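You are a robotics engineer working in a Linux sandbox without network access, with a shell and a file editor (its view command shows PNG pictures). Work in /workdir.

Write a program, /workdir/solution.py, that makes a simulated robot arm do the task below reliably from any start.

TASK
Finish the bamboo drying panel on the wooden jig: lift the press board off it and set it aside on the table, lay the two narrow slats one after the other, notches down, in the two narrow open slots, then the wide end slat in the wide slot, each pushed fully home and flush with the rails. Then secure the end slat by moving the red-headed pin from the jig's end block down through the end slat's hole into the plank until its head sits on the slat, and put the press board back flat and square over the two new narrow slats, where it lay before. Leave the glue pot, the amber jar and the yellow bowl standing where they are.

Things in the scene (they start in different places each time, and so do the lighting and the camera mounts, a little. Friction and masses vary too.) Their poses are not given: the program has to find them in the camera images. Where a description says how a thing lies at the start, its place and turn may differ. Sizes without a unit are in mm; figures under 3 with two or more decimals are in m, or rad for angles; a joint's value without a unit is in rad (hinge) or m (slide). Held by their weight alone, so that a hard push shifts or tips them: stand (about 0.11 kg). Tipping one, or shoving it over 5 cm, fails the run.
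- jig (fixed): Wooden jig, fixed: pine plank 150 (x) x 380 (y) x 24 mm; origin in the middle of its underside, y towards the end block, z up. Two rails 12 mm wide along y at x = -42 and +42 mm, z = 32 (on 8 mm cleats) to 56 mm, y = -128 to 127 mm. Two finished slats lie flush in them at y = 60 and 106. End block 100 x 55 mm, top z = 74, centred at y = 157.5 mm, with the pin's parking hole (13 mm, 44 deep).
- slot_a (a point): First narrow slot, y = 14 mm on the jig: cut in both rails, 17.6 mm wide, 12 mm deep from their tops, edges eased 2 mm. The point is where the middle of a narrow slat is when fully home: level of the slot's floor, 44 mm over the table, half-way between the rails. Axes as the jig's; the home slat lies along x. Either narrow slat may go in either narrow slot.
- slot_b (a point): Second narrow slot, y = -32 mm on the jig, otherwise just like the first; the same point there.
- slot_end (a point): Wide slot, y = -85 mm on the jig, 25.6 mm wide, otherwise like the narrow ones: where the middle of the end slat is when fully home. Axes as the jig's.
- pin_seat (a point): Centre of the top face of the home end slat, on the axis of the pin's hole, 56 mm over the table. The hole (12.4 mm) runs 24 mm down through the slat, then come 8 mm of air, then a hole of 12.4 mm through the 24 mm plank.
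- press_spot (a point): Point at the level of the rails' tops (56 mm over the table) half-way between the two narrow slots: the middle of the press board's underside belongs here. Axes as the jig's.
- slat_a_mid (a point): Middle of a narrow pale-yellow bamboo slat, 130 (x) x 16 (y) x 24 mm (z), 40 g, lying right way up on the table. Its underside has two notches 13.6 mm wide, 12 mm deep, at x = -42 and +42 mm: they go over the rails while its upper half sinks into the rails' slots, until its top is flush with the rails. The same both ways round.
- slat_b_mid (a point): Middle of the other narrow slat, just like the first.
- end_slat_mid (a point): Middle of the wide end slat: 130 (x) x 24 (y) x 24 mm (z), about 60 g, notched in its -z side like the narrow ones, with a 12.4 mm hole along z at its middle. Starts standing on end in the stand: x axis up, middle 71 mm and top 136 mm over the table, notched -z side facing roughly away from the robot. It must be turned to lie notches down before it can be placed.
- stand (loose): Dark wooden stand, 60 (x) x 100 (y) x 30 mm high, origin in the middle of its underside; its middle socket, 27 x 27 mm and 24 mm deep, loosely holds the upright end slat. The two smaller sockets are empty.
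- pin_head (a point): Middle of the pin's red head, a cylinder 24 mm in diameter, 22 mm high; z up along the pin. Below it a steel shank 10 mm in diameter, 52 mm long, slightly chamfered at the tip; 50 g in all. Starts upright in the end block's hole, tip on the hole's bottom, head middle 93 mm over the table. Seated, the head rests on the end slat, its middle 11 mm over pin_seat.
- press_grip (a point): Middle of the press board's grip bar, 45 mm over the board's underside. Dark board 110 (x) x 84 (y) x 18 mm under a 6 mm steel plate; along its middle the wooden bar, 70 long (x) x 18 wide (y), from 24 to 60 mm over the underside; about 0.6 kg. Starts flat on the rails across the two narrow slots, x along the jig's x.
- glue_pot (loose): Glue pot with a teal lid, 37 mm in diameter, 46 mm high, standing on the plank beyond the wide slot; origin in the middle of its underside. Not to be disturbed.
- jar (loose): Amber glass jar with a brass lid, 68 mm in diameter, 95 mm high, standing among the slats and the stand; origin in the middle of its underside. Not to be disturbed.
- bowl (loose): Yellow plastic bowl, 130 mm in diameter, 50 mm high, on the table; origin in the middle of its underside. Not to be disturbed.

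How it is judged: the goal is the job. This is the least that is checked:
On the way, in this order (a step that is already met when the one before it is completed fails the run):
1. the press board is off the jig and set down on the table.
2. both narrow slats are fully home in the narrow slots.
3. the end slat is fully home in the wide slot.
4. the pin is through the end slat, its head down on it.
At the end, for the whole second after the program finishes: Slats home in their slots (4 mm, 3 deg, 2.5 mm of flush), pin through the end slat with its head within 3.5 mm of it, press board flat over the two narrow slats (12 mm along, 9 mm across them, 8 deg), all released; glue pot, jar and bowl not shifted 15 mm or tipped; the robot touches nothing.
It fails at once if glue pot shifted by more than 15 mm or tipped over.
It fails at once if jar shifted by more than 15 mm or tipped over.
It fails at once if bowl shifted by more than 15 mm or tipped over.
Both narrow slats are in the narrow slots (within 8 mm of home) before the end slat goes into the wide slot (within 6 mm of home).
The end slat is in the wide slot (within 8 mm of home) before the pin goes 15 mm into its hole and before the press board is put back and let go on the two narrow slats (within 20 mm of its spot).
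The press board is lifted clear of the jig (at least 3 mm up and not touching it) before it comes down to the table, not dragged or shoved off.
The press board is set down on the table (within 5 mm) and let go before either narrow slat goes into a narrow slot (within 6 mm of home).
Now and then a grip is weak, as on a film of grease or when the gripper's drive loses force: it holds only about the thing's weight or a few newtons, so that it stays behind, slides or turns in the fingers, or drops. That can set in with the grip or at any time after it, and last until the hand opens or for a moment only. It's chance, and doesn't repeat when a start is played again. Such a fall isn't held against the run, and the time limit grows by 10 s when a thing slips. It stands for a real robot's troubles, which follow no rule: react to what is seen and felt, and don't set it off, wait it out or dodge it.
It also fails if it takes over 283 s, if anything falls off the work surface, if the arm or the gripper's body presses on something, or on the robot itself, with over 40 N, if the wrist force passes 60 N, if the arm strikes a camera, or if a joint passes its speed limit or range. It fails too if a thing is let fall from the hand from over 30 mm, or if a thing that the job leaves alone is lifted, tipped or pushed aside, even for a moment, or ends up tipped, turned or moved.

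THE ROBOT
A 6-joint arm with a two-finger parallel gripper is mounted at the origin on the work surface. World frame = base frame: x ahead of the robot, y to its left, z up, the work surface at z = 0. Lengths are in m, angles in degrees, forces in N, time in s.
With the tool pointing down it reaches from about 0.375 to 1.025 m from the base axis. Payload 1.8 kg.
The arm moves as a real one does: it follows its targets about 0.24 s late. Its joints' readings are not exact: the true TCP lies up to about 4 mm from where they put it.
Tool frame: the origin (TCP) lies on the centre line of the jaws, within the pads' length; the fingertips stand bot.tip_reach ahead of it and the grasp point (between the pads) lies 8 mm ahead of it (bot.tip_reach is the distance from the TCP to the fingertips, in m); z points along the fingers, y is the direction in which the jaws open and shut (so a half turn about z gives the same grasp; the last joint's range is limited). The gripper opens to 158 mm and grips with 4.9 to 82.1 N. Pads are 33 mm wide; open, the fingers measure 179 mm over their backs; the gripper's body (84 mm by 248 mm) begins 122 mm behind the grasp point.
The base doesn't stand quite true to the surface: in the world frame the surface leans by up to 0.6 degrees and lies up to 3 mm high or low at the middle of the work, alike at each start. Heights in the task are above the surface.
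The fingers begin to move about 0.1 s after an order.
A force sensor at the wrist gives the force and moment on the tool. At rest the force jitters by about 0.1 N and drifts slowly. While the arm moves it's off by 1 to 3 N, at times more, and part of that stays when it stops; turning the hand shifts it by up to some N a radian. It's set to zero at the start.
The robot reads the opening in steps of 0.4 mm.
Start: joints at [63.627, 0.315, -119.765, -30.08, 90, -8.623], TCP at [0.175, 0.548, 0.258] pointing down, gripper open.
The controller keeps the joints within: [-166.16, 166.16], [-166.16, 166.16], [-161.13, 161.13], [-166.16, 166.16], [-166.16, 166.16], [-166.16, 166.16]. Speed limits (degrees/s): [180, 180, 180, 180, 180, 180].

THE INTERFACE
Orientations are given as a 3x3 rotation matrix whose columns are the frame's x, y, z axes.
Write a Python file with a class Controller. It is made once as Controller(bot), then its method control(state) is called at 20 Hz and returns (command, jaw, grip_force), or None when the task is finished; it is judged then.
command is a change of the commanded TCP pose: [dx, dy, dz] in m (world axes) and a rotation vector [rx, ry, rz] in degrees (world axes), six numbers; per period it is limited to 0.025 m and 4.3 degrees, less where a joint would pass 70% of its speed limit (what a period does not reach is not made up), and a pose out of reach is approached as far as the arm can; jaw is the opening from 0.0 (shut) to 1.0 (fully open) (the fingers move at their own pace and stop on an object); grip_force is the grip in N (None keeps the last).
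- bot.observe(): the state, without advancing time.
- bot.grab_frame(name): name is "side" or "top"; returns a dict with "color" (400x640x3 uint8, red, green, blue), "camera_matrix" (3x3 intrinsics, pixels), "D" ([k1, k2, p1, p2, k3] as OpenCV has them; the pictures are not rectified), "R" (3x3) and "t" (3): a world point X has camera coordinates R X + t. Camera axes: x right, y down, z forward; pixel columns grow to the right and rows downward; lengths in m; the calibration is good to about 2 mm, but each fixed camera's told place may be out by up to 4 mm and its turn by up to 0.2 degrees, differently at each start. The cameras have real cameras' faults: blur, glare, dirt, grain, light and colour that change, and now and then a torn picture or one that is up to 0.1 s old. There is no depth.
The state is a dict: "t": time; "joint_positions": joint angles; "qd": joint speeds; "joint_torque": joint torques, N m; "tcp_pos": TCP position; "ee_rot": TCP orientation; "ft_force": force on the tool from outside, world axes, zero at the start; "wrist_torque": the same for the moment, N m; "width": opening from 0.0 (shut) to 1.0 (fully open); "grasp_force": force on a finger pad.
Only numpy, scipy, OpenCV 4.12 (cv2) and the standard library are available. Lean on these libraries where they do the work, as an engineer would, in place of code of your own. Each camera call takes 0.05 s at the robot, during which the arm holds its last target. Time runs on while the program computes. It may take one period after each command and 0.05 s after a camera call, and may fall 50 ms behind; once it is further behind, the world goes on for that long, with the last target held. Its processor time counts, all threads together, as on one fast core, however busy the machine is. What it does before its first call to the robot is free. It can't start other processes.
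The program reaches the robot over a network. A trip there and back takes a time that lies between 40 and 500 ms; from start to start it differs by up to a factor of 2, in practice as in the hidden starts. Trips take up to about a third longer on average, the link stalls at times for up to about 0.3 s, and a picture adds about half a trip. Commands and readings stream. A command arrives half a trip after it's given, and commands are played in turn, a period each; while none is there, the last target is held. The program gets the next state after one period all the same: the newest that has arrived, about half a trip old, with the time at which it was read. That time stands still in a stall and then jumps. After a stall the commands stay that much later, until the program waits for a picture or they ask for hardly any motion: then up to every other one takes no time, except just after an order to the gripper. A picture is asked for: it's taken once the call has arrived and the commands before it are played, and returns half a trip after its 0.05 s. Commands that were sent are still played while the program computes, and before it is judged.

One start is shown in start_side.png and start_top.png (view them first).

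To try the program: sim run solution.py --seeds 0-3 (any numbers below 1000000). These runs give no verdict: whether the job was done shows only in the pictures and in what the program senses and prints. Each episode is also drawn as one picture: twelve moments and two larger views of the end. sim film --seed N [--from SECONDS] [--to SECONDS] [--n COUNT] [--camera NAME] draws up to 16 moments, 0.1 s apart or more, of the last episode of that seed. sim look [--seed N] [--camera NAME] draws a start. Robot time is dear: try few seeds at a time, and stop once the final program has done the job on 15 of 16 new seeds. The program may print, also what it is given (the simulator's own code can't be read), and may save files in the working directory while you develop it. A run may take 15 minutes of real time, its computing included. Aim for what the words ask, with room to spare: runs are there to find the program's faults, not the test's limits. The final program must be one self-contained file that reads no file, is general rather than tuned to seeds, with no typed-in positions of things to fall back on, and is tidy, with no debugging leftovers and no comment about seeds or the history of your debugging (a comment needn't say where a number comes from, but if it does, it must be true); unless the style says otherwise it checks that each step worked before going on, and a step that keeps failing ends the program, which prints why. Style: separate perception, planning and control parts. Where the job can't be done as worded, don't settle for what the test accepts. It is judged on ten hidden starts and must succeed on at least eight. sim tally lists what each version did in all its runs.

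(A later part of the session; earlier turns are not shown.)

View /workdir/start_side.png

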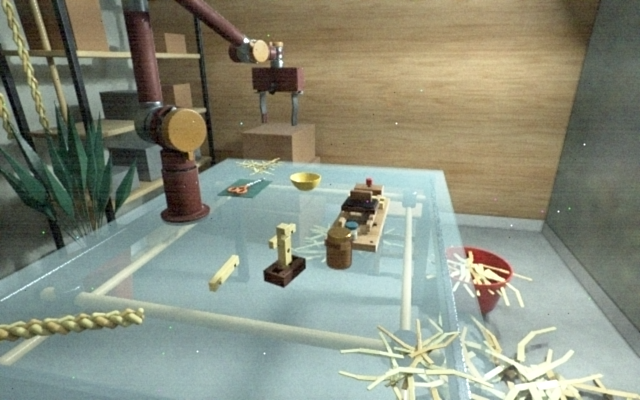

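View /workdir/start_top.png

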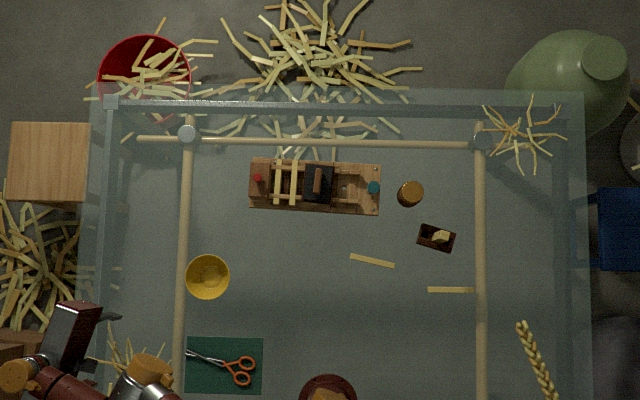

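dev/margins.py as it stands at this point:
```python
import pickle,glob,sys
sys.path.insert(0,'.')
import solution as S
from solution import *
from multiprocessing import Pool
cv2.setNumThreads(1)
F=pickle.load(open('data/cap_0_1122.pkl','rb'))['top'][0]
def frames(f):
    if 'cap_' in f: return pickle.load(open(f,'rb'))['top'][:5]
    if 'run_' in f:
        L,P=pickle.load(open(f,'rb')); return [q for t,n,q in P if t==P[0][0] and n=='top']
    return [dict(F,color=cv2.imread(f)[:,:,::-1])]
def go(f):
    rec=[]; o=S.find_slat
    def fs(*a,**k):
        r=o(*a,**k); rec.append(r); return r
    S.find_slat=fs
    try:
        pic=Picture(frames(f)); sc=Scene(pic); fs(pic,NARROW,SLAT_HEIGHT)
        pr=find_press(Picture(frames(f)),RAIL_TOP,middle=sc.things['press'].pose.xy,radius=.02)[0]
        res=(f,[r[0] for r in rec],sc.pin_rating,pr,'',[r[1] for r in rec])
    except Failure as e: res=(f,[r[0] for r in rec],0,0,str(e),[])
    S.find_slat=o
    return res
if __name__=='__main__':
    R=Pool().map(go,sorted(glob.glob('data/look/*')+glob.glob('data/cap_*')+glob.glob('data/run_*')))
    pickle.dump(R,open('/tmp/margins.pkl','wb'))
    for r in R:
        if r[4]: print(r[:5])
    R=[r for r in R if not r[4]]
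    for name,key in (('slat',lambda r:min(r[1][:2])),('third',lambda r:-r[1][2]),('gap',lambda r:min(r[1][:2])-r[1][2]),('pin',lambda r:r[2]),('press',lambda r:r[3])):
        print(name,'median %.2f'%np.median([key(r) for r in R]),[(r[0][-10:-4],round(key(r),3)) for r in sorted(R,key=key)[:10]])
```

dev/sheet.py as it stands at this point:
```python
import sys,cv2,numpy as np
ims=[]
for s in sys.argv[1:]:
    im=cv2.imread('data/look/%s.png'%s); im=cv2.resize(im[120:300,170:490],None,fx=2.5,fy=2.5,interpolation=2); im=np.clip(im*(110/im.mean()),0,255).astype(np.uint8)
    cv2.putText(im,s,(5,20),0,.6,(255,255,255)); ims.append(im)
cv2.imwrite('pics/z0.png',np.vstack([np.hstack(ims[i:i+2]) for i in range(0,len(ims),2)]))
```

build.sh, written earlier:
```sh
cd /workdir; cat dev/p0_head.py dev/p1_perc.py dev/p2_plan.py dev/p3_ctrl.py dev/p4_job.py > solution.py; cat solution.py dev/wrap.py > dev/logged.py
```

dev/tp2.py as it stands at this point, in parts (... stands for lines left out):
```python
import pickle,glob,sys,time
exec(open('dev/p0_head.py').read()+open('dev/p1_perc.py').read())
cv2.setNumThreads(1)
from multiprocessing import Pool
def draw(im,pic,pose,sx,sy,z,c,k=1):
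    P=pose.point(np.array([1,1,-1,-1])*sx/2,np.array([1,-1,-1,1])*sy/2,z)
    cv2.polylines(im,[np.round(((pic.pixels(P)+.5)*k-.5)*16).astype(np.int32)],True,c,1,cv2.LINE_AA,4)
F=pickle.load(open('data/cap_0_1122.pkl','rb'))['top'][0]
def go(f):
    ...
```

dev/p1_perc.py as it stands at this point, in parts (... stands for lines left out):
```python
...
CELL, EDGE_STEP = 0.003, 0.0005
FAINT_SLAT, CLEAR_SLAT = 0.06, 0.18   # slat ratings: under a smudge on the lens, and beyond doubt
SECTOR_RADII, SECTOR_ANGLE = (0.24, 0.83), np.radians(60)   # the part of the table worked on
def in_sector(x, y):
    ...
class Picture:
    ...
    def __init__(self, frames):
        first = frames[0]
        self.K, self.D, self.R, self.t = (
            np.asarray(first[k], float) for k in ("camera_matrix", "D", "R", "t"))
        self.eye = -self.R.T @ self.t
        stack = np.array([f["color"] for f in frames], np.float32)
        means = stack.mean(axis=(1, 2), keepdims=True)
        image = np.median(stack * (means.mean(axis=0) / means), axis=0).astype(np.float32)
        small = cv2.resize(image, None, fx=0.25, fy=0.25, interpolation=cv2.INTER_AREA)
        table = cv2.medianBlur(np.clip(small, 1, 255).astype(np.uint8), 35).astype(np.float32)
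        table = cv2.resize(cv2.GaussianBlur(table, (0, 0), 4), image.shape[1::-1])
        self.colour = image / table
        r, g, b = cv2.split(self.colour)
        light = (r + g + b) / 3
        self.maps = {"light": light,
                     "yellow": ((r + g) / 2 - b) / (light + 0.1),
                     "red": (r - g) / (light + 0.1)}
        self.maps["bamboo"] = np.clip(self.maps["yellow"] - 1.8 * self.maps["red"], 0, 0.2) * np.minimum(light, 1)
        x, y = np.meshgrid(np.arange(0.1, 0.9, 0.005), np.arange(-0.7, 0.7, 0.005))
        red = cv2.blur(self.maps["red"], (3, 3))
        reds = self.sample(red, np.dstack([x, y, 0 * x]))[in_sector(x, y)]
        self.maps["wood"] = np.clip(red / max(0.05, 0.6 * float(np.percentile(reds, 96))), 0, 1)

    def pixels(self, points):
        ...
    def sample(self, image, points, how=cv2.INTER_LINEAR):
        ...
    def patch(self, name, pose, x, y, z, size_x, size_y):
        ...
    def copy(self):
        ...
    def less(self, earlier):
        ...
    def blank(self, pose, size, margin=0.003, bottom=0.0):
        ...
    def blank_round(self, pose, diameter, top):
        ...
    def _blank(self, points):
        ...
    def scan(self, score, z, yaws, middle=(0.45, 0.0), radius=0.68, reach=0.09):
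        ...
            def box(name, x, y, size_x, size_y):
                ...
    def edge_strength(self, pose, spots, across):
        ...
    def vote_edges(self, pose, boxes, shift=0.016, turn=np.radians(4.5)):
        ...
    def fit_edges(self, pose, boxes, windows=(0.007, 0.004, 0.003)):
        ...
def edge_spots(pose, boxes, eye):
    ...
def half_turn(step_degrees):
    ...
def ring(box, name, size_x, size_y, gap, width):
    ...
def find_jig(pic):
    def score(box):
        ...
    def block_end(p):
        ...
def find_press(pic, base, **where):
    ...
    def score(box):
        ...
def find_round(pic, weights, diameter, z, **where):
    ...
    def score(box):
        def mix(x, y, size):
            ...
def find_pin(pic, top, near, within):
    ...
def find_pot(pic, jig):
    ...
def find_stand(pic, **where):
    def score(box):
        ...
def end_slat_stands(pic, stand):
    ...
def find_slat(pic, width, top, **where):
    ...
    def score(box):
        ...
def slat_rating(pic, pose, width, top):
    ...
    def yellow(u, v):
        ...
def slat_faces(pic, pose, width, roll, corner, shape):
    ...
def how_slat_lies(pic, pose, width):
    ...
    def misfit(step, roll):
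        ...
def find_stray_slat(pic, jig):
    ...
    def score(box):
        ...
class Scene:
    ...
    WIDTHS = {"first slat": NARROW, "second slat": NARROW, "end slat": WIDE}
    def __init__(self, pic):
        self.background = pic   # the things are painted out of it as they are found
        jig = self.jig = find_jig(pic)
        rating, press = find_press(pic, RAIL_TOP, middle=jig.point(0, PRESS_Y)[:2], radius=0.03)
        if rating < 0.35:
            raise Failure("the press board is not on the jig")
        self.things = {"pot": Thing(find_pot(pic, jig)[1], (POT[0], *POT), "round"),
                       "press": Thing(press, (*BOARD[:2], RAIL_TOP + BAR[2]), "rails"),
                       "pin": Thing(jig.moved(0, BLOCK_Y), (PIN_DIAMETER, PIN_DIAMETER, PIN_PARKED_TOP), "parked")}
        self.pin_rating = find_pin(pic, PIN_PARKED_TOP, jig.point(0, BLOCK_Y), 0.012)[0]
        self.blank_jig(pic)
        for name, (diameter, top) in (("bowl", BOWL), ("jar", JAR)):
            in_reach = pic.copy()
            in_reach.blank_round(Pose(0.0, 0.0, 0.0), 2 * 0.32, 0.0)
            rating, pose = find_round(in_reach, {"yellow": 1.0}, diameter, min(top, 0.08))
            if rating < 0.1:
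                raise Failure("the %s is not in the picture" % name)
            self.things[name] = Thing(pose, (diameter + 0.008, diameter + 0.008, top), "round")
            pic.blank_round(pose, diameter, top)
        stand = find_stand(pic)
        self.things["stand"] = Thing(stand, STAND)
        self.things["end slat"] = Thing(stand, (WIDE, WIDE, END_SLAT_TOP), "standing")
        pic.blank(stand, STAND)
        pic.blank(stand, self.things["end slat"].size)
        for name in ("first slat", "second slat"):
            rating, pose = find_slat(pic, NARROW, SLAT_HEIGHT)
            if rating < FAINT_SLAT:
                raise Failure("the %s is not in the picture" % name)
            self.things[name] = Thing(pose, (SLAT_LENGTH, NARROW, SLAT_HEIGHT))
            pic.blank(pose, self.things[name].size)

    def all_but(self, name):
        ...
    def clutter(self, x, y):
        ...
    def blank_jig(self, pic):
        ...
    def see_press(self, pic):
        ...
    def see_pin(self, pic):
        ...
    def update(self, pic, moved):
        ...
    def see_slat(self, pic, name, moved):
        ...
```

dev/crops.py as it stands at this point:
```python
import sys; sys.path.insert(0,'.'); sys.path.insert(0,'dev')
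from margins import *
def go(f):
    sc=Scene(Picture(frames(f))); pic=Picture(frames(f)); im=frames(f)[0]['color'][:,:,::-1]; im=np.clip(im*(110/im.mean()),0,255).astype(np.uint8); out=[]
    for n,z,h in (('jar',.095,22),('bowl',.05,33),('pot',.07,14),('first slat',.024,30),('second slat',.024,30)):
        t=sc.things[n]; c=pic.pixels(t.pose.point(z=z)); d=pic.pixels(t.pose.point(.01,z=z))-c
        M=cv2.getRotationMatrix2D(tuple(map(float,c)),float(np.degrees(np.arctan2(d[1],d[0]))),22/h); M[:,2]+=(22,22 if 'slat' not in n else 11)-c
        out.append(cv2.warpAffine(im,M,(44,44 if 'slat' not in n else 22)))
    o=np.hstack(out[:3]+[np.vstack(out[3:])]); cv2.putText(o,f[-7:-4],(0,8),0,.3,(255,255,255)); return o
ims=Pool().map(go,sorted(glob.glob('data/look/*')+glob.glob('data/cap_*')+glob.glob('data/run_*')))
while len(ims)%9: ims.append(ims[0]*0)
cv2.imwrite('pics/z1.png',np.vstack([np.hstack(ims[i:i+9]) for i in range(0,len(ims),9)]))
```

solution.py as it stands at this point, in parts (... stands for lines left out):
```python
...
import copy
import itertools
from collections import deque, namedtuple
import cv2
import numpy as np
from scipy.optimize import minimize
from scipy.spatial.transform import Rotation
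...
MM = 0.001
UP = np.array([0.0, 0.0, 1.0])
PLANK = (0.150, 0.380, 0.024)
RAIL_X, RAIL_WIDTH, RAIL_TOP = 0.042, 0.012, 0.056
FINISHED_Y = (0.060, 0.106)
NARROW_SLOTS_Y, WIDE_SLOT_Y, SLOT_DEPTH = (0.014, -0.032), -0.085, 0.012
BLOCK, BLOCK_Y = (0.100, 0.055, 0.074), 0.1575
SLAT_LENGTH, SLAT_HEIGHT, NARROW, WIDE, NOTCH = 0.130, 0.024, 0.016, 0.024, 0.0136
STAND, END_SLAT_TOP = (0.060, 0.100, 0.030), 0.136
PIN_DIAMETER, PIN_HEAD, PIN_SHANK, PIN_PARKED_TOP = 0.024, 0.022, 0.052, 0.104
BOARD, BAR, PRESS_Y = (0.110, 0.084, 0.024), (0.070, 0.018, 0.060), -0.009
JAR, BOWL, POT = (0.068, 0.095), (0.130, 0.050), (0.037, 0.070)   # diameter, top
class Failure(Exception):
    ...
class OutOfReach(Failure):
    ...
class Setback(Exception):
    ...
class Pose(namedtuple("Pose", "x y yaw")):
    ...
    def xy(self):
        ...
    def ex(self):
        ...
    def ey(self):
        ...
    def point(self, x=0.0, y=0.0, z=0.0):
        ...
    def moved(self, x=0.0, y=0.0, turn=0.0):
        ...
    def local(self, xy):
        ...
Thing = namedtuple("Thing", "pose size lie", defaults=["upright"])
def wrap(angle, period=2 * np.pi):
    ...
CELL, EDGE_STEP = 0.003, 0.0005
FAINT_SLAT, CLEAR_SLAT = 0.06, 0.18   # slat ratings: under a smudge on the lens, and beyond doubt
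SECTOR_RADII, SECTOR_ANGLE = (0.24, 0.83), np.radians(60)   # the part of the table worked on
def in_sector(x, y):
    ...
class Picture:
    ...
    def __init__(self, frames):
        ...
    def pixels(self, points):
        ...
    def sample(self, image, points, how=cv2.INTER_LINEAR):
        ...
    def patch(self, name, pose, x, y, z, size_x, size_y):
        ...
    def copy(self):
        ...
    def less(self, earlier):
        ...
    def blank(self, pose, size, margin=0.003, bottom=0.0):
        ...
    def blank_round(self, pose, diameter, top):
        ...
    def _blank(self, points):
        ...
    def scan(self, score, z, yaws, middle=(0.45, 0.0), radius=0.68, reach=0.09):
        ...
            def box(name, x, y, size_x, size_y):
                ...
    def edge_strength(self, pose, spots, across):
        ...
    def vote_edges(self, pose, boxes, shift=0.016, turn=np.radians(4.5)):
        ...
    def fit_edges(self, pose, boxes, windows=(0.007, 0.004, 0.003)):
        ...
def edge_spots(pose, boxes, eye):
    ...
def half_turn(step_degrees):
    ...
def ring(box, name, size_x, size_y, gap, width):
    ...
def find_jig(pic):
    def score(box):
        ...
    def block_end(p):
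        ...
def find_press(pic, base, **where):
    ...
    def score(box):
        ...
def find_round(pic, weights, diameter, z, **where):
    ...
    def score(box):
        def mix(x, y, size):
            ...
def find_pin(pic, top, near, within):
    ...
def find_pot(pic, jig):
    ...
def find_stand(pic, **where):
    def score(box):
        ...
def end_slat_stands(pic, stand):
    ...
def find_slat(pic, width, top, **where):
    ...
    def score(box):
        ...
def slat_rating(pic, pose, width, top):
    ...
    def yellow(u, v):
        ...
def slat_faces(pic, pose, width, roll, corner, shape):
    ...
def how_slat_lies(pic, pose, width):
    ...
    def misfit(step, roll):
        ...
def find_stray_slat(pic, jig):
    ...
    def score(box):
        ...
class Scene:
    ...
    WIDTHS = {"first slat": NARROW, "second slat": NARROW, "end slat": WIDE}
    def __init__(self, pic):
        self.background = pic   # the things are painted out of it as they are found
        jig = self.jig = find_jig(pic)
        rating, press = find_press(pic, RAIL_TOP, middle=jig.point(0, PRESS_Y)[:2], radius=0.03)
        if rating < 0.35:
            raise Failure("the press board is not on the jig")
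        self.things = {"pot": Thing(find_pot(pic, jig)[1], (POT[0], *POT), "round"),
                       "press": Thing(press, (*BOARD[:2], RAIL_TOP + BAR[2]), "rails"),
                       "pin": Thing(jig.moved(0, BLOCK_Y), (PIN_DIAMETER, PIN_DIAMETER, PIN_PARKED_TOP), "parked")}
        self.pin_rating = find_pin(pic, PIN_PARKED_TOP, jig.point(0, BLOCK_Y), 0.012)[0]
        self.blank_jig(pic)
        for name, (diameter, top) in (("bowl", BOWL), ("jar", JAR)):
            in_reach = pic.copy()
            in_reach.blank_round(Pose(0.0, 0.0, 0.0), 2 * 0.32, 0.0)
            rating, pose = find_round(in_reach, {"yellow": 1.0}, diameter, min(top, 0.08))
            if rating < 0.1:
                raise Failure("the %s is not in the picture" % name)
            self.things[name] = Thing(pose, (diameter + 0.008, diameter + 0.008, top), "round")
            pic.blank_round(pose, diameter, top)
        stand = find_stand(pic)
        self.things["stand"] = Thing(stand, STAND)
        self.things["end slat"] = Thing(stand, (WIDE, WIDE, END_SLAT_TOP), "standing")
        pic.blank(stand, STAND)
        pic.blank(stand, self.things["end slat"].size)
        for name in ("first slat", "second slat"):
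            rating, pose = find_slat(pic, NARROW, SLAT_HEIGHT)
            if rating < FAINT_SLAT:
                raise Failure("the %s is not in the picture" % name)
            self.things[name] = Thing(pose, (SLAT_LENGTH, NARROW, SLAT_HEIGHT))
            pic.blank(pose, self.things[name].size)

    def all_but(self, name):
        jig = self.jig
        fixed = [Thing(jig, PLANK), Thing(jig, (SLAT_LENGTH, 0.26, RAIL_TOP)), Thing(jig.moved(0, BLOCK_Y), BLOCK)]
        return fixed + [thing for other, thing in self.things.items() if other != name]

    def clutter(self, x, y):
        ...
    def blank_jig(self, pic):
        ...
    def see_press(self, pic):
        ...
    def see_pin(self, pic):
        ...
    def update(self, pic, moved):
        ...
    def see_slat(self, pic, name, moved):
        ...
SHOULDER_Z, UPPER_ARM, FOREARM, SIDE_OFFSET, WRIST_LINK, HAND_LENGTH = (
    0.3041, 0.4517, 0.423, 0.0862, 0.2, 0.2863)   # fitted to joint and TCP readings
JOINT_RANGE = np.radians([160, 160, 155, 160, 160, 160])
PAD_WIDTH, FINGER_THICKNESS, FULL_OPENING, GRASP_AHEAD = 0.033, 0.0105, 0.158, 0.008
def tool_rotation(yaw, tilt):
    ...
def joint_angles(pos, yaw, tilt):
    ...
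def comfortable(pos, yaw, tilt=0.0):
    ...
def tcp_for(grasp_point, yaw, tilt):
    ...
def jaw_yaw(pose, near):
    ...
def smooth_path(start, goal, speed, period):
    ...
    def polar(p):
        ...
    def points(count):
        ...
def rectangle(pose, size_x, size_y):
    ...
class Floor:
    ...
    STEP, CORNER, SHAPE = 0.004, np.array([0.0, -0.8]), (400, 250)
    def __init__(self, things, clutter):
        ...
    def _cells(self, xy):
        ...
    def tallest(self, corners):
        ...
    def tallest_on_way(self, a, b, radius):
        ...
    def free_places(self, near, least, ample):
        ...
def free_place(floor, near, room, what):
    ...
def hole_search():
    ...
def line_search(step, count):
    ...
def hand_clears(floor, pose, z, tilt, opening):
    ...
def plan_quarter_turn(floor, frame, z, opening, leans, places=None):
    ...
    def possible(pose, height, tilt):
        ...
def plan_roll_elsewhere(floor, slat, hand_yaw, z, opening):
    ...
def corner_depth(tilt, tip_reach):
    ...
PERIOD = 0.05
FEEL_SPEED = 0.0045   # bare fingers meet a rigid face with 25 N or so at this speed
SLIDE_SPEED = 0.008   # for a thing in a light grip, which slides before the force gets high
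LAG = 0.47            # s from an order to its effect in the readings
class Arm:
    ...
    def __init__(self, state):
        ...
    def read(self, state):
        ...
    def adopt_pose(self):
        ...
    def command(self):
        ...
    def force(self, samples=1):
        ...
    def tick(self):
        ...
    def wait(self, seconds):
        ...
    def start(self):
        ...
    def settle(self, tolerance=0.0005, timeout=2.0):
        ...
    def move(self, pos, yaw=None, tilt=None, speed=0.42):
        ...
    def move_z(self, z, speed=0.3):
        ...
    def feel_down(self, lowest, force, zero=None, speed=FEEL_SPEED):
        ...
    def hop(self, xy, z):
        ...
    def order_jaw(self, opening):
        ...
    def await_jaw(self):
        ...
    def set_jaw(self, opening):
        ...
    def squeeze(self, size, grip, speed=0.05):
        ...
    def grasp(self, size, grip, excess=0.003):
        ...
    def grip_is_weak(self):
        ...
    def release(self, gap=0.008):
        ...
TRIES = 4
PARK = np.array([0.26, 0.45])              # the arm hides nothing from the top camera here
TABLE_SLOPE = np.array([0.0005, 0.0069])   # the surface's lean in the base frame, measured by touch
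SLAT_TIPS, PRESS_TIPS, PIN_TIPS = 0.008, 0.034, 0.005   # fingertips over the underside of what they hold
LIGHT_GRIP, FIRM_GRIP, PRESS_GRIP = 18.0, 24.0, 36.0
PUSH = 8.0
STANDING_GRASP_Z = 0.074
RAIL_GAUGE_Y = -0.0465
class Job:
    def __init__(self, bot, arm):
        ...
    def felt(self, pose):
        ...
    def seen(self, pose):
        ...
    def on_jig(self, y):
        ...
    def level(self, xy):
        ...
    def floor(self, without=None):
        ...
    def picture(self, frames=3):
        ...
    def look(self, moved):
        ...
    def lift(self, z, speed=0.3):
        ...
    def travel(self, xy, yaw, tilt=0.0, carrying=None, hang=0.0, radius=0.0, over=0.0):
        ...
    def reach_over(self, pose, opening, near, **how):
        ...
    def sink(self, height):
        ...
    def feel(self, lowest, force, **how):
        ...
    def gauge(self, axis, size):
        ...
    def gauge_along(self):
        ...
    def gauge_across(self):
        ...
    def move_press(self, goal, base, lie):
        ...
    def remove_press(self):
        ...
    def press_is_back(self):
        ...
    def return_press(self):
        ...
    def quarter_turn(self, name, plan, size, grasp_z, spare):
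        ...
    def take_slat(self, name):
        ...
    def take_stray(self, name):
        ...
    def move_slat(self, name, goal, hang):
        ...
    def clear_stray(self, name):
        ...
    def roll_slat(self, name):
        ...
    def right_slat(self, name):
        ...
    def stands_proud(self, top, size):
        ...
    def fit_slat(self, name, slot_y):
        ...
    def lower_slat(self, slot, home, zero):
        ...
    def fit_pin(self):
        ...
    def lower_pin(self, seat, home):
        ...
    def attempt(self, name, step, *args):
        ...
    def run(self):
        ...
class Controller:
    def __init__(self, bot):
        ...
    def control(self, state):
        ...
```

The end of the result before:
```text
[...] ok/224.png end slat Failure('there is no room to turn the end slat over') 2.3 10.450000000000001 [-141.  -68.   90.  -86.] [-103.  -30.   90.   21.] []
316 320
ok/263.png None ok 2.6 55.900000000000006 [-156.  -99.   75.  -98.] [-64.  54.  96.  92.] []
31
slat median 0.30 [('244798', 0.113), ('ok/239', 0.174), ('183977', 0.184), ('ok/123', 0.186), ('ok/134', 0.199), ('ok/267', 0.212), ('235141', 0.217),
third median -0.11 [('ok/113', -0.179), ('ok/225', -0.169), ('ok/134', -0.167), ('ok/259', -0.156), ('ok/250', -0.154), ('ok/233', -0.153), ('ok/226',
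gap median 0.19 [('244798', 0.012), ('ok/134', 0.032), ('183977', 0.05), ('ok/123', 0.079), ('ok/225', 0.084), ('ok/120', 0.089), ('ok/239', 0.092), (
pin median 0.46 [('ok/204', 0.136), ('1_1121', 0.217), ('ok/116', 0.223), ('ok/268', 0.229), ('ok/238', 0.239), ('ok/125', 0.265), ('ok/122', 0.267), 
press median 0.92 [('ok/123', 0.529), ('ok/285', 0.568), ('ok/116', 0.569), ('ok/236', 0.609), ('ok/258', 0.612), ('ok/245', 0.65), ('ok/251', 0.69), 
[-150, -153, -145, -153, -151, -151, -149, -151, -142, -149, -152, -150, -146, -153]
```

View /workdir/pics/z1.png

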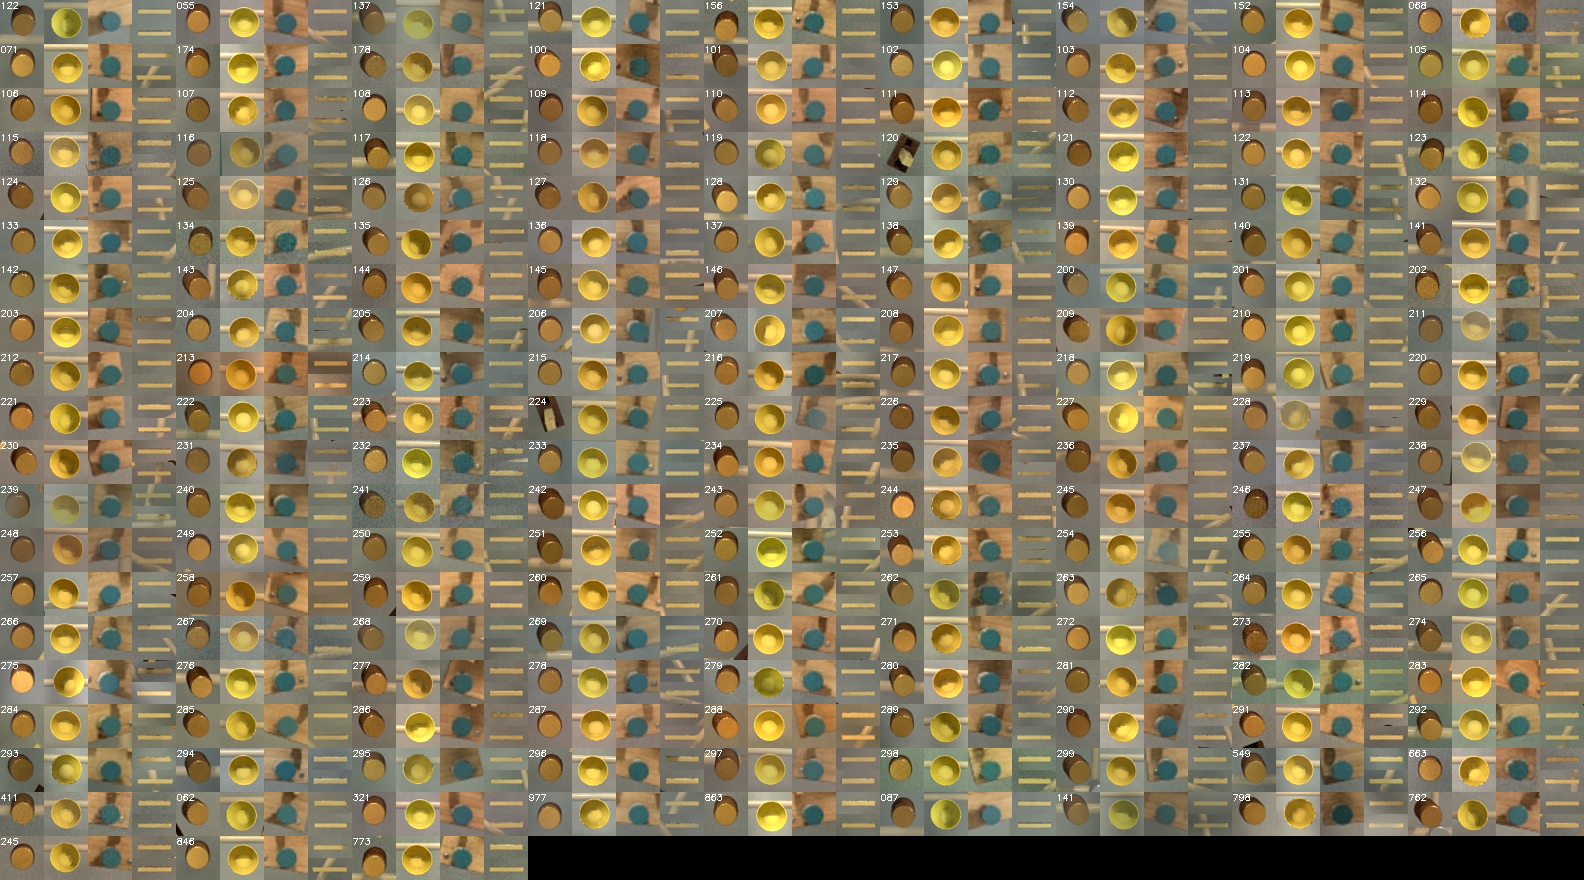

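```bash
cd /workdir && python3 - <<'E'
p='dev/p1_perc.py'; s=open(p).read()
s=s.replace('''        self.maps["bamboo"] =''','''        self.maps["gold"] = self.maps["yellow"] * np.minimum(light, 1) ** 2
        self.maps["bamboo"] =''').replace('find_round(in_reach, {"yellow": 1.0}','find_round(in_reach, {"gold": 1.0}')
open(p,'w').write(s)
E
sh dev/build.sh; cat > dev/jarm.py <<'E'
import sys; sys.path.insert(0,'.'); sys.path.insert(0,'dev')
from margins import *
def go(f):
    rec=[]; o=S.find_round
    def fr(pic,w,d,z,**k):
        r=o(pic,w,d,z,**k)
        if 'gold' in w:
            c=pic.copy(); c.blank_round(r[1],d,z+.015); rec.append((r[0],o(c,w,d,z)[0]))
        return r
    S.find_round=fr; Scene(Picture(frames(f))); S.find_round=o
    return f[-8:-4],rec
R=Pool().map(go,sorted(glob.glob('data/look/*')+glob.glob('data/cap_*')+glob.glob('data/run_*')))
for i in (0,1): print([(r[0],*np.round(r[1][i],2).tolist()) for r in sorted(R,key=lambda r:r[1][i][0]-r[1][i][1])[:10]])
E
python3 dev/jarm.py; python3 dev/crops.py;  python3 dev/mock.py | grep -v " ok "
```

View /workdir/pics/z1.png

```text
multiprocessing.pool.RemoteTraceback: 
"""
Traceback (most recent call last):
  File "/workdir/dev/jarm.py", line 10, in go
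    S.find_round=fr; Scene(Picture(frames(f))); S.find_round=o
                     ~~~~~^^^^^^^^^^^^^^^^^^^^
  File "/workdir/solution.py", line 484, in __init__
    raise Failure("the %s is not in the picture" % name)
solution.Failure: the second slat is not in the picture
"""

The above exception was the direct cause of the following exception:

Traceback (most recent call last):
  File "/workdir/dev/jarm.py", line 12, in <module>
    R=Pool().map(go,sorted(glob.glob('data/look/*')+glob.glob('data/cap_*')+glob.glob('data/run_*')))
solution.Failure: the second slat is not in the picture
multiprocessing.pool.RemoteTraceback: 
"""
Traceback (most recent call last):
  File "/workdir/dev/crops.py", line 4, in go
    sc=Scene(Picture(frames(f))); pic=Picture(frames(f)); im=frames(f)[0]['color'][:,:,::-1]; im=np.clip(im*(110/im.mean()),0,255).astype(np.uint8); out=[]
  File "/workdir/solution.py", line 484, in __init__
    raise Failure("the %s is not in the picture" % name)
solution.Failure: the second slat is not in the picture
"""

The above exception was the direct cause of the following exception:

Traceback (most recent call last):
  File "/workdir/dev/crops.py", line 10, in <module>
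    ims=Pool().map(go,sorted(glob.glob('data/look/*')+glob.glob('data/cap_*')+glob.glob('data/run_*')))
solution.Failure: the second slat is not in the picture
multiprocessing.pool.RemoteTraceback: 
"""
Traceback (most recent call last):
  File "/workdir/dev/mock.py", line 41, in go
    q=np.array(arm.q); Q=np.degrees(joint_angles(q[:,:3],q[:,3],q[:,4]))
                                                 ~^^^^^^
IndexError: too many indices for array: array is 1-dimensional, but 2 were indexed
"""

The above exception was the direct cause of the following exception:

Traceback (most recent call last):
  File "/workdir/dev/mock.py", line 44, in <module>
    R=Pool(4).map(go,[(f,m) for m in (None,'end slat') for f in fs])
IndexError: too many indices for array: array is 1-dimensional, but 2 were indexed
```

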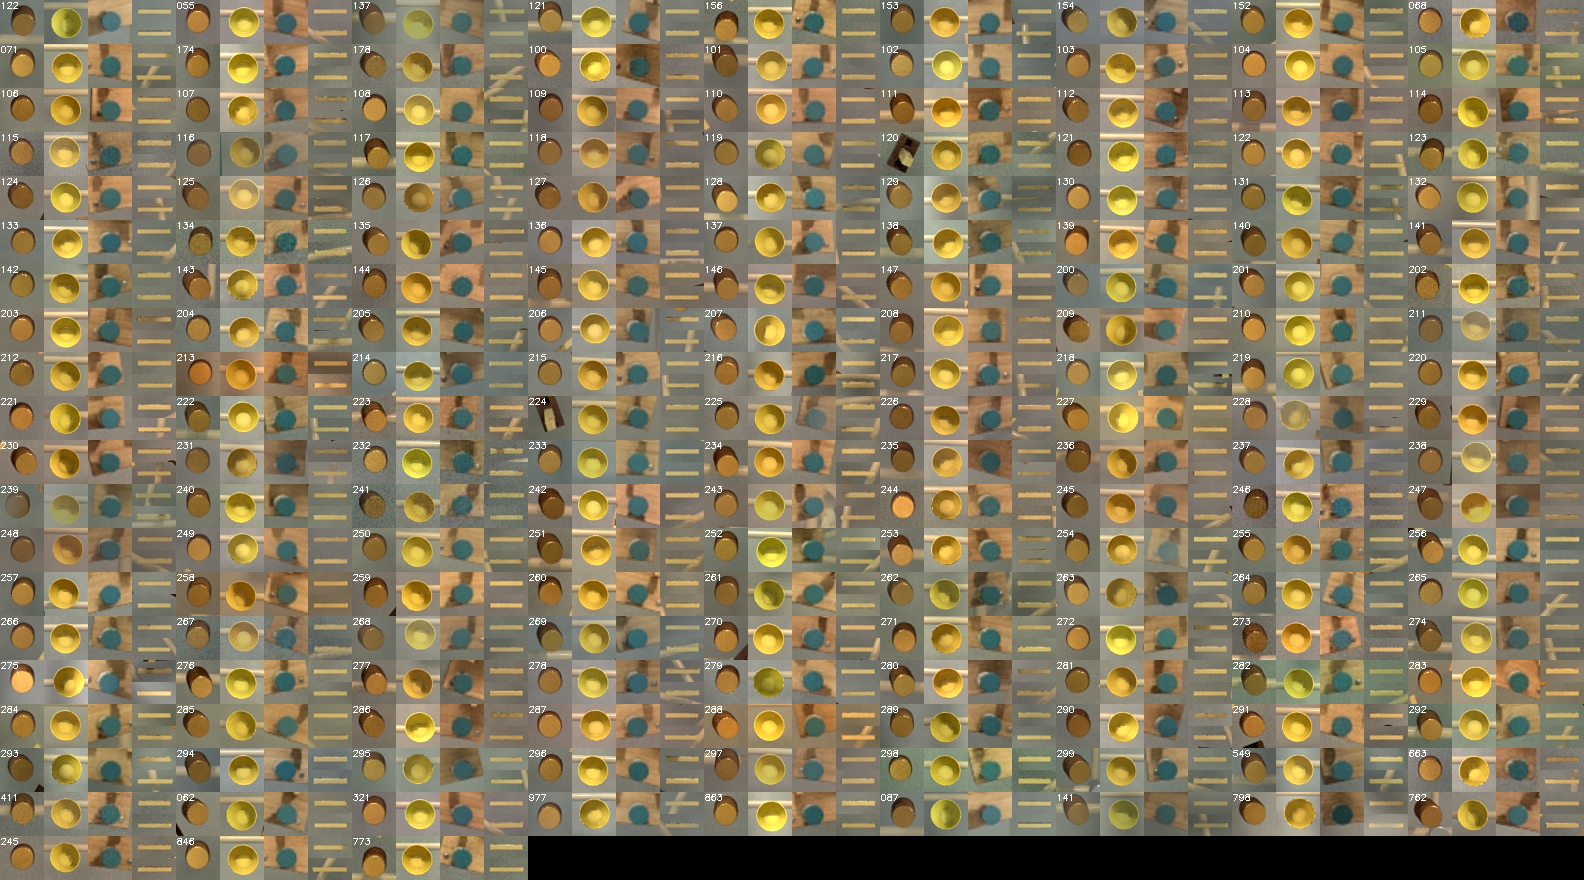

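```bash
cd /workdir && cat > dev/jarm.py <<'E'
import sys; sys.path.insert(0,'.'); sys.path.insert(0,'dev')
from margins import *
V={'y':lambda y,l:y,'l':lambda y,l:y*np.minimum(l,1),'l.7':lambda y,l:y*np.minimum(l/.7,1),'l.7sq':lambda y,l:y*np.minimum(l/.7,1)**2,'l.5sq':lambda y,l:y*np.minimum(l/.5,1)**2}
def go(f):
    pic=Picture(frames(f)); sc=Scene.__new__(Scene); sc.jig=find_jig(pic); sc.blank_jig(pic); pic.blank_round(Pose(0.,0.,0.),.64,0.)
    rb,b=find_round(pic,{'yellow':1},.13,.05); pic.blank_round(b,.13,.05); out={}
    for k,fn in V.items():
        c=pic.copy(); c.maps['g']=fn(c.maps['yellow'],c.maps['light']); r,p=find_round(c,{'g':1},.068,.08); c.blank_round(p,.068,.095); out[k]=(r,find_round(c,{'g':1},.068,.08)[0],p)
    return f[-8:-4],out
R=Pool().map(go,sorted(glob.glob('data/look/*')+glob.glob('data/cap_*')+glob.glob('data/run_*')))
for k in V: print(k,[(r[0],*np.round(r[1][k][:2],2).tolist()) for r in sorted(R,key=lambda r:r[1][k][0]/r[1][k][1])[:6]],'moved',[(r[0],round(float(np.linalg.norm(r[1][k][2].xy-r[1]['y'][2].xy))*1e3)) for r in R if np.linalg.norm(r[1][k][2].xy-r[1]['y'][2].xy)>.0075])
E
python3 dev/jarm.py
```

```text
y [('/239', 0.26, 0.26), ('/224', 0.35, 0.35), ('/200', 0.45, 0.38), ('/210', 0.66, 0.45), ('/132', 0.59, 0.4), ('/232', 0.62, 0.42)] moved []
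l [('/239', 0.2, 0.17), ('/120', 0.22, 0.16), ('/224', 0.32, 0.22), ('/200', 0.41, 0.23), ('/293', 0.41, 0.22), ('/247', 0.4, 0.22)] moved [('1122', 9), ('2156', 24), ('4178', 8), ('/117', 17), ('/120', 17), ('/123', 15), ('/135', 15), ('/139', 8), ('/146', 9), ('/202', 13), ('/219', 15), ('/223', 11), ('/224', 340), ('/230', 16), ('/234', 13), ('/242', 9), ('/253', 12), ('/256', 11), ('/259', 8), ('/269', 11), ('/270', 9), ('/271', 11), ('/273', 8), ('/276', 19), ('/277', 11), ('/280', 11), ('/288', 8), ('/292', 13), ('/299', 8), ('8087', 9), ('4762', 11), ('8773', 24)]
l.7 [('/224', 0.33, 0.26), ('/239', 0.26, 0.19), ('/120', 0.25, 0.16), ('/200', 0.45, 0.28), ('3977', 0.54, 0.31), ('/132', 0.59, 0.3)] moved [('2156', 24), ('/111', 11), ('/117', 15), ('/120', 11), ('/123', 15), ('/134', 11), ('/135', 16), ('/138', 9), ('/139', 8), ('/140', 9), ('/143', 8), ('/146', 9), ('/202', 8), ('/219', 15), ('/222', 9), ('/223', 9), ('/224', 341), ('/230', 13), ('/234', 13), ('/242', 11), ('/247', 11), ('/251', 11), ('/253', 9), ('/256', 11), ('/269', 11), ('/271', 8), ('/273', 15), ('/276', 17), ('/277', 11), ('/280', 8), ('/282', 8), ('/288', 8), ('/299', 8), ('8087', 9), ('4762', 8), ('8773', 24)]
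l.7sq [('/120', 0.22, 0.16), ('/239', 0.25, 0.17), ('/224', 0.32, 0.21), ('/200', 0.45, 0.24), ('3977', 0.54, 0.27), ('/118', 0.53, 0.24)] moved [('1122', 9), ('2156', 24), ('/111', 11), ('/117', 17), ('/120', 17), ('/123', 15), ('/134', 11), ('/135', 16), ('/138', 9), ('/139', 8), ('/140', 9), ('/143', 11), ('/146', 9), ('/202', 8), ('/208', 9), ('/219', 15), ('/222', 9), ('/223', 11), ('/224', 340), ('/230', 13), ('/234', 13), ('/242', 9), ('/247', 8), ('/251', 9), ('/253', 12), ('/256', 11), ('/269', 11), ('/270', 9), ('/271', 8), ('/273', 15), ('/276', 17), ('/277', 11), ('/280', 11), ('/282', 8), ('/288', 8), ('/292', 12), ('/299', 8), ('8087', 9), ('4762', 8), ('8773', 24)]
l.5sq [('/239', 0.26, 0.22), ('/224', 0.34, 0.26), ('/120', 0.24, 0.16), ('/200', 0.45, 0.28), ('3977', 0.54, 0.33), ('/244', 0.59, 0.32)] moved [('2156', 15), ('/111', 11), ('/117', 15), ('/120', 17), ('/123', 15), ('/134', 8), ('/135', 16), ('/139', 8), ('/140', 9), ('/202', 8), ('/223', 9), ('/224', 338), ('/230', 13), ('/234', 11), ('/242', 13), ('/246', 8), ('/251', 11), ('/269', 11), ('/273', 11), ('/276', 17), ('/277', 11), ('/282', 8), ('8773', 18)]
```

```bash
cd /workdir && sed -i '/self.maps\["gold"\]/d; s/{"gold": 1.0}/{"yellow": 1.0}/' dev/p1_perc.py && sh dev/build.sh && cat > dev/standm.py <<'E'
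import sys; sys.path.insert(0,'.'); sys.path.insert(0,'dev')
from margins import *
def go(f):
    pic=Picture(frames(f)); sc=Scene.__new__(Scene); sc.jig=find_jig(pic); sc.blank_jig(pic); pic.blank_round(Pose(0.,0.,0.),.64,0.)
    rec=[]; o=pic.scan
    def scan(*a,**k): r=o(*a,**k); rec.append(r[0]); return r
    pic.scan=scan
    st=find_stand(pic); pic.blank(st,STAND); pic.blank(st,(.024,.024,.136))
    try: find_stand(pic)
    except Failure: pass
    ok=end_slat_stands(Picture(frames(f)),st)
    rb,b=find_round(pic,{'yellow':1},.13,.05); pic.blank_round(b,.13,.05)
    r,p=find_round(pic,{'yellow':1},.068,.08); pic.blank_round(p,.068,.095); find_round(pic,{'yellow':1},.068,.08)
    return f[-8:-4],np.round(rec,2).tolist(),ok
R=Pool().map(go,sorted(glob.glob('data/look/*')+glob.glob('data/cap_*')+glob.glob('data/run_*')))
print(sorted(R,key=lambda r:r[1][0]-r[1][1])[:6]); print(sorted(R,key=lambda r:r[1][3]-r[1][4])[:6]); print(sorted(R,key=lambda r:r[1][2])[:3]); print([r[0] for r in R if not r[2]])
E
python3 dev/standm.py
```

```text
[('/285', [0.61, 0.61, 0.76, 0.24, 0.12], np.False_), ('/247', [0.74, 0.7, 0.62, 0.55, 0.07], True), ('5141', [0.55, 0.5, 0.44, 0.39, 0.11], True), ('/123', [0.61, 0.55, 0.8, 0.17, 0.15], np.False_), ('/129', [0.61, 0.55, 0.63, 0.58, 0.08], True), ('6137', [0.57, 0.49, 0.47, 0.38, 0.12], True)]
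[('/120', [0.91, 0.58, 0.74, 0.16, 0.16], True), ('/294', [0.67, 0.57, 0.75, 0.1, 0.1], np.False_), ('/123', [0.61, 0.55, 0.8, 0.17, 0.15], np.False_), ('/285', [0.61, 0.61, 0.76, 0.24, 0.12], np.False_), ('/239', [0.76, 0.39, 0.39, 0.26, 0.11], True), ('6137', [0.57, 0.49, 0.47, 0.38, 0.12], True)]
[('/211', [0.53, 0.41, 0.31, 0.48, 0.15], True), ('/125', [0.61, 0.51, 0.32, 0.51, 0.16], True), ('/238', [0.75, 0.37, 0.33, 0.54, 0.09], True)]
['/123', '/285', '/294']
```

```bash
cd /workdir && python3 - <<'E'
p='dev/p1_perc.py'; s=open(p).read()
old=s[s.index('        for name, (diameter, top) in (("bowl", BOWL)'):s.index('        for name in ("first slat", "second slat"):')]
s=s.replace(old,'''        self.add_round(pic, "bowl", *BOWL)
        stand = find_stand(pic)
        if not end_slat_stands(pic, stand):   # a stand under a smudge may lose to the jar's dark side
            self.add_round(pic, "jar", *JAR)
            stand = find_stand(pic)
        self.things["stand"] = Thing(stand, STAND)
        self.things["end slat"] = Thing(stand, (WIDE, WIDE, END_SLAT_TOP), "standing")
        pic.blank(stand, STAND)
        pic.blank(stand, self.things["end slat"].size)
        if "jar" not in self.things:
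            self.add_round(pic, "jar", *JAR)
''')
s=s.replace('''    def all_but(self, name):''','''    def add_round(self, pic, name, diameter, top):
        in_reach = pic.copy()
        in_reach.blank_round(Pose(0.0, 0.0, 0.0), 2 * 0.32, 0.0)
        rating, pose = find_round(in_reach, {"yellow": 1.0}, diameter, min(top, 0.08))
        if rating < 0.1:
            raise Failure("the %s is not in the picture" % name)
        self.things[name] = Thing(pose, (diameter + 0.008, diameter + 0.008, top), "round")
        pic.blank_round(pose, diameter, top)

    def all_but(self, name):''')
open(p,'w').write(s)
E
sh dev/build.sh; python3 -m pyflakes solution.py; python3 dev/crops.py;  python3 dev/mock.py | grep -v " ok "; python3 dev/sheet.py 120 285
```

View /workdir/pics/z1.png

View /workdir/pics/z0.png

```text
320 320
```

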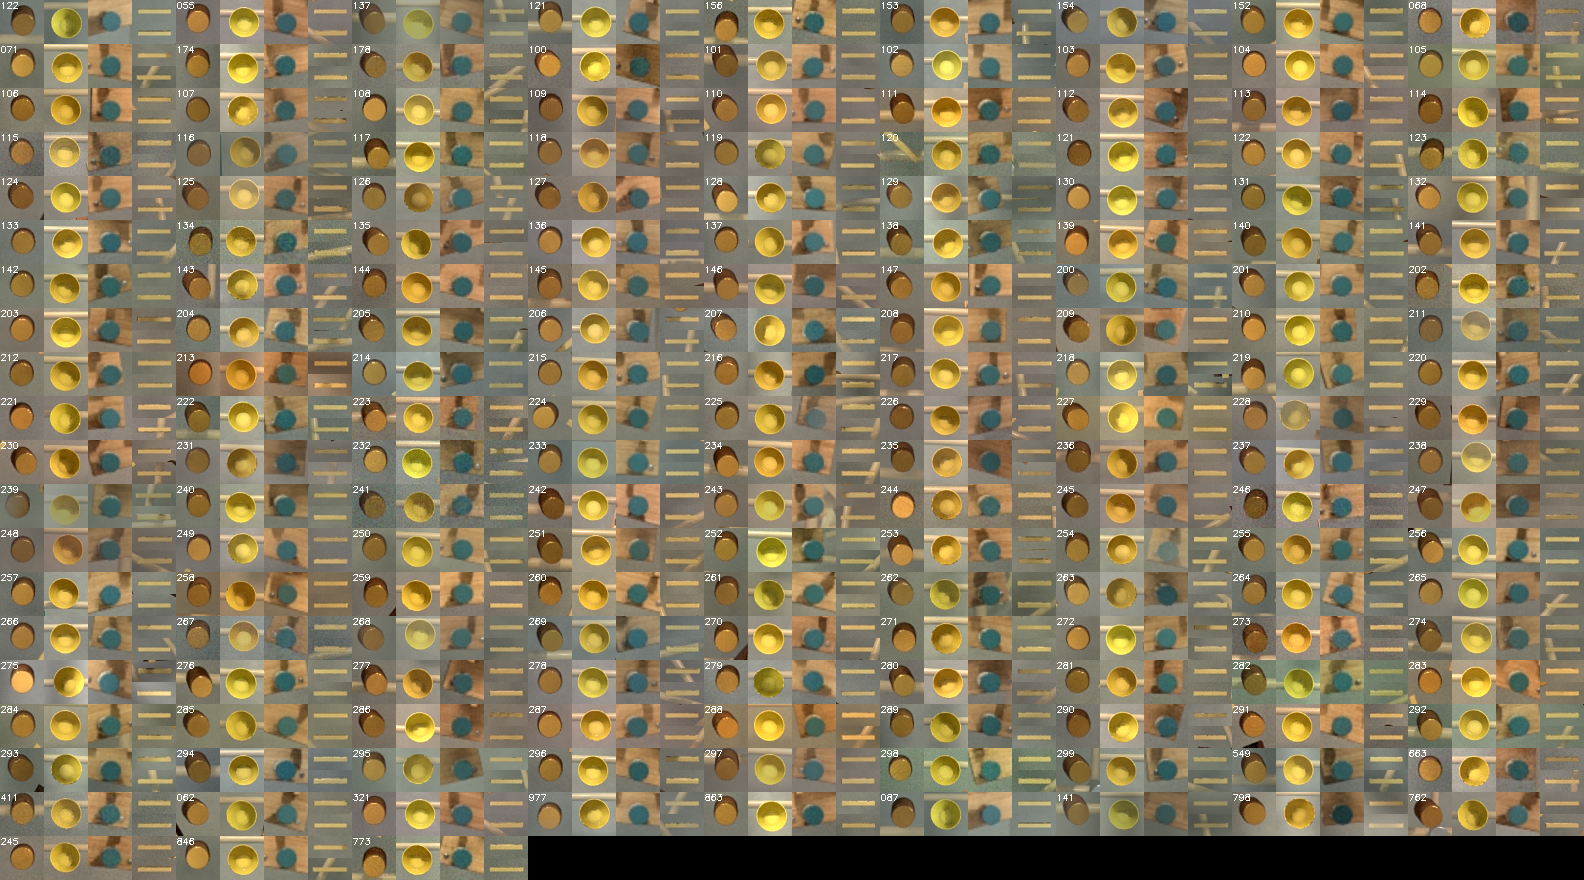

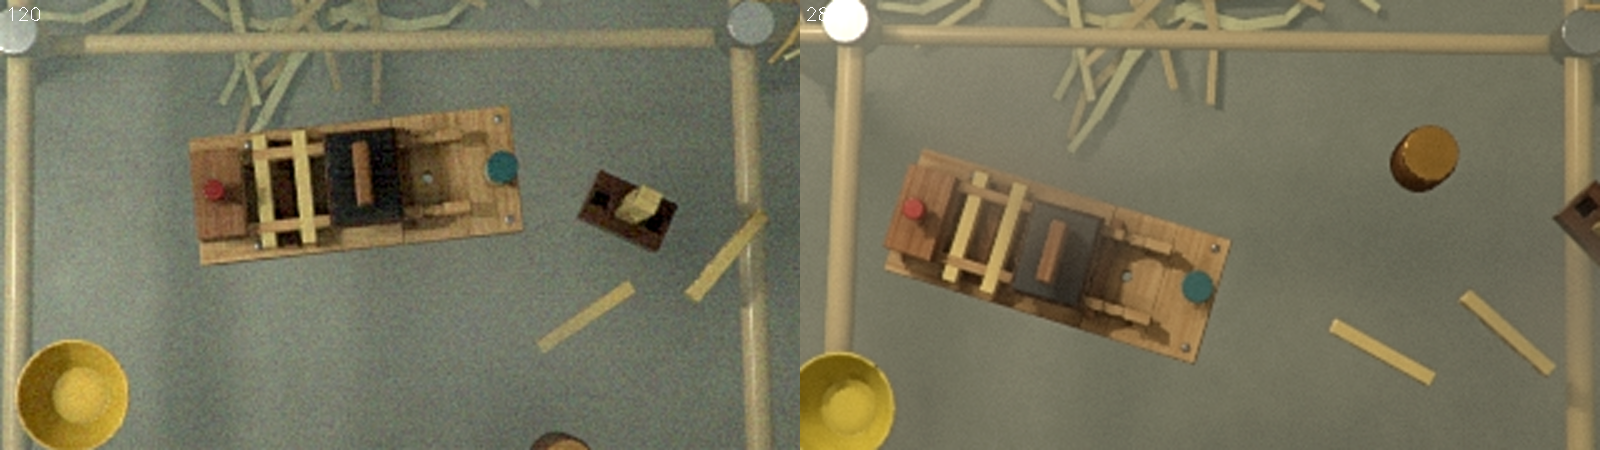

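```bash
cd /workdir && python3 - <<'E'
p='dev/p1_perc.py'; s=open(p).read()
s=s.replace('''    def add_round(self, pic, name, diameter, top):
        in_reach = pic.copy()
        in_reach.blank_round(Pose(0.0, 0.0, 0.0), 2 * 0.32, 0.0)
        rating, pose = find_round(in_reach, {"yellow": 1.0}, diameter, min(top, 0.08))
''','''    def add_round(self, pic, name, diameter, top, **where):
        rating, pose = find_round(pic, {"yellow": 1.0}, diameter, min(top, 0.08), **where)
''').replace('self.add_round(pic, "jar", *JAR)','self.add_round(pic, "jar", *JAR, middle=stand.xy, radius=0.47)')
open(p,'w').write(s)
E
sh dev/build.sh; cat > dev/dist.py <<'E'
import sys; sys.path.insert(0,'.'); sys.path.insert(0,'dev')
from margins import *
def go(f):
    t=Scene(Picture(frames(f))).things
    return round(float(np.linalg.norm(t['jar'].pose.xy-t['stand'].pose.xy)),2),round(float(np.hypot(*t['jar'].pose.xy)),2),round(float(np.degrees(np.arctan2(*t['jar'].pose.xy[::-1])))),f[-8:-4],round(float(min(np.degrees(np.arctan2(*t[n].pose.xy[::-1])) for n in ('stand','first slat','second slat'))))
R=Pool().map(go,sorted(glob.glob('data/look/*')+glob.glob('data/cap_*')+glob.glob('data/run_*')))
print(sorted(R)[-5:]); print(sorted(R,key=lambda r:r[1])[:5]); print(sorted(R,key=lambda r:r[2])[:5]);print(sorted(R,key=lambda r:r[4])[:5])
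E
python3 dev/dist.py; python3 dev/crops.py;  python3 dev/mock.py | grep -v " ok "
```

View /workdir/pics/z1.png

```text
[(0.32, 0.5, -39, '/252', -31), (0.35, 0.42, -21, '/142', -40), (0.36, 0.32, -38, '/224', -45), (0.36, 0.45, -38, '/134', -38), (0.37, 0.42, -25, '/212', -46)]
[(0.31, 0.31, -35, '/120', -38), (0.36, 0.32, -38, '/224', -45), (0.18, 0.37, -13, '/272', -32), (0.21, 0.38, -25, '/204', -49), (0.23, 0.38, -16, '/213', -41)]
[(0.29, 0.49, -53, '/123', -41), (0.14, 0.56, -50, '/297', -36), (0.18, 0.53, -49, '/236', -37), (0.15, 0.58, -46, '7411', -37), (0.27, 0.49, -45, '2156', -36)]
[(0.15, 0.65, -35, '/222', -53), (0.15, 0.69, -34, '/274', -53), (0.26, 0.69, -25, '/255', -52), (0.11, 0.67, -36, '/280', -52), (0.17, 0.67, -35, '7549', -51)]
320 320
```

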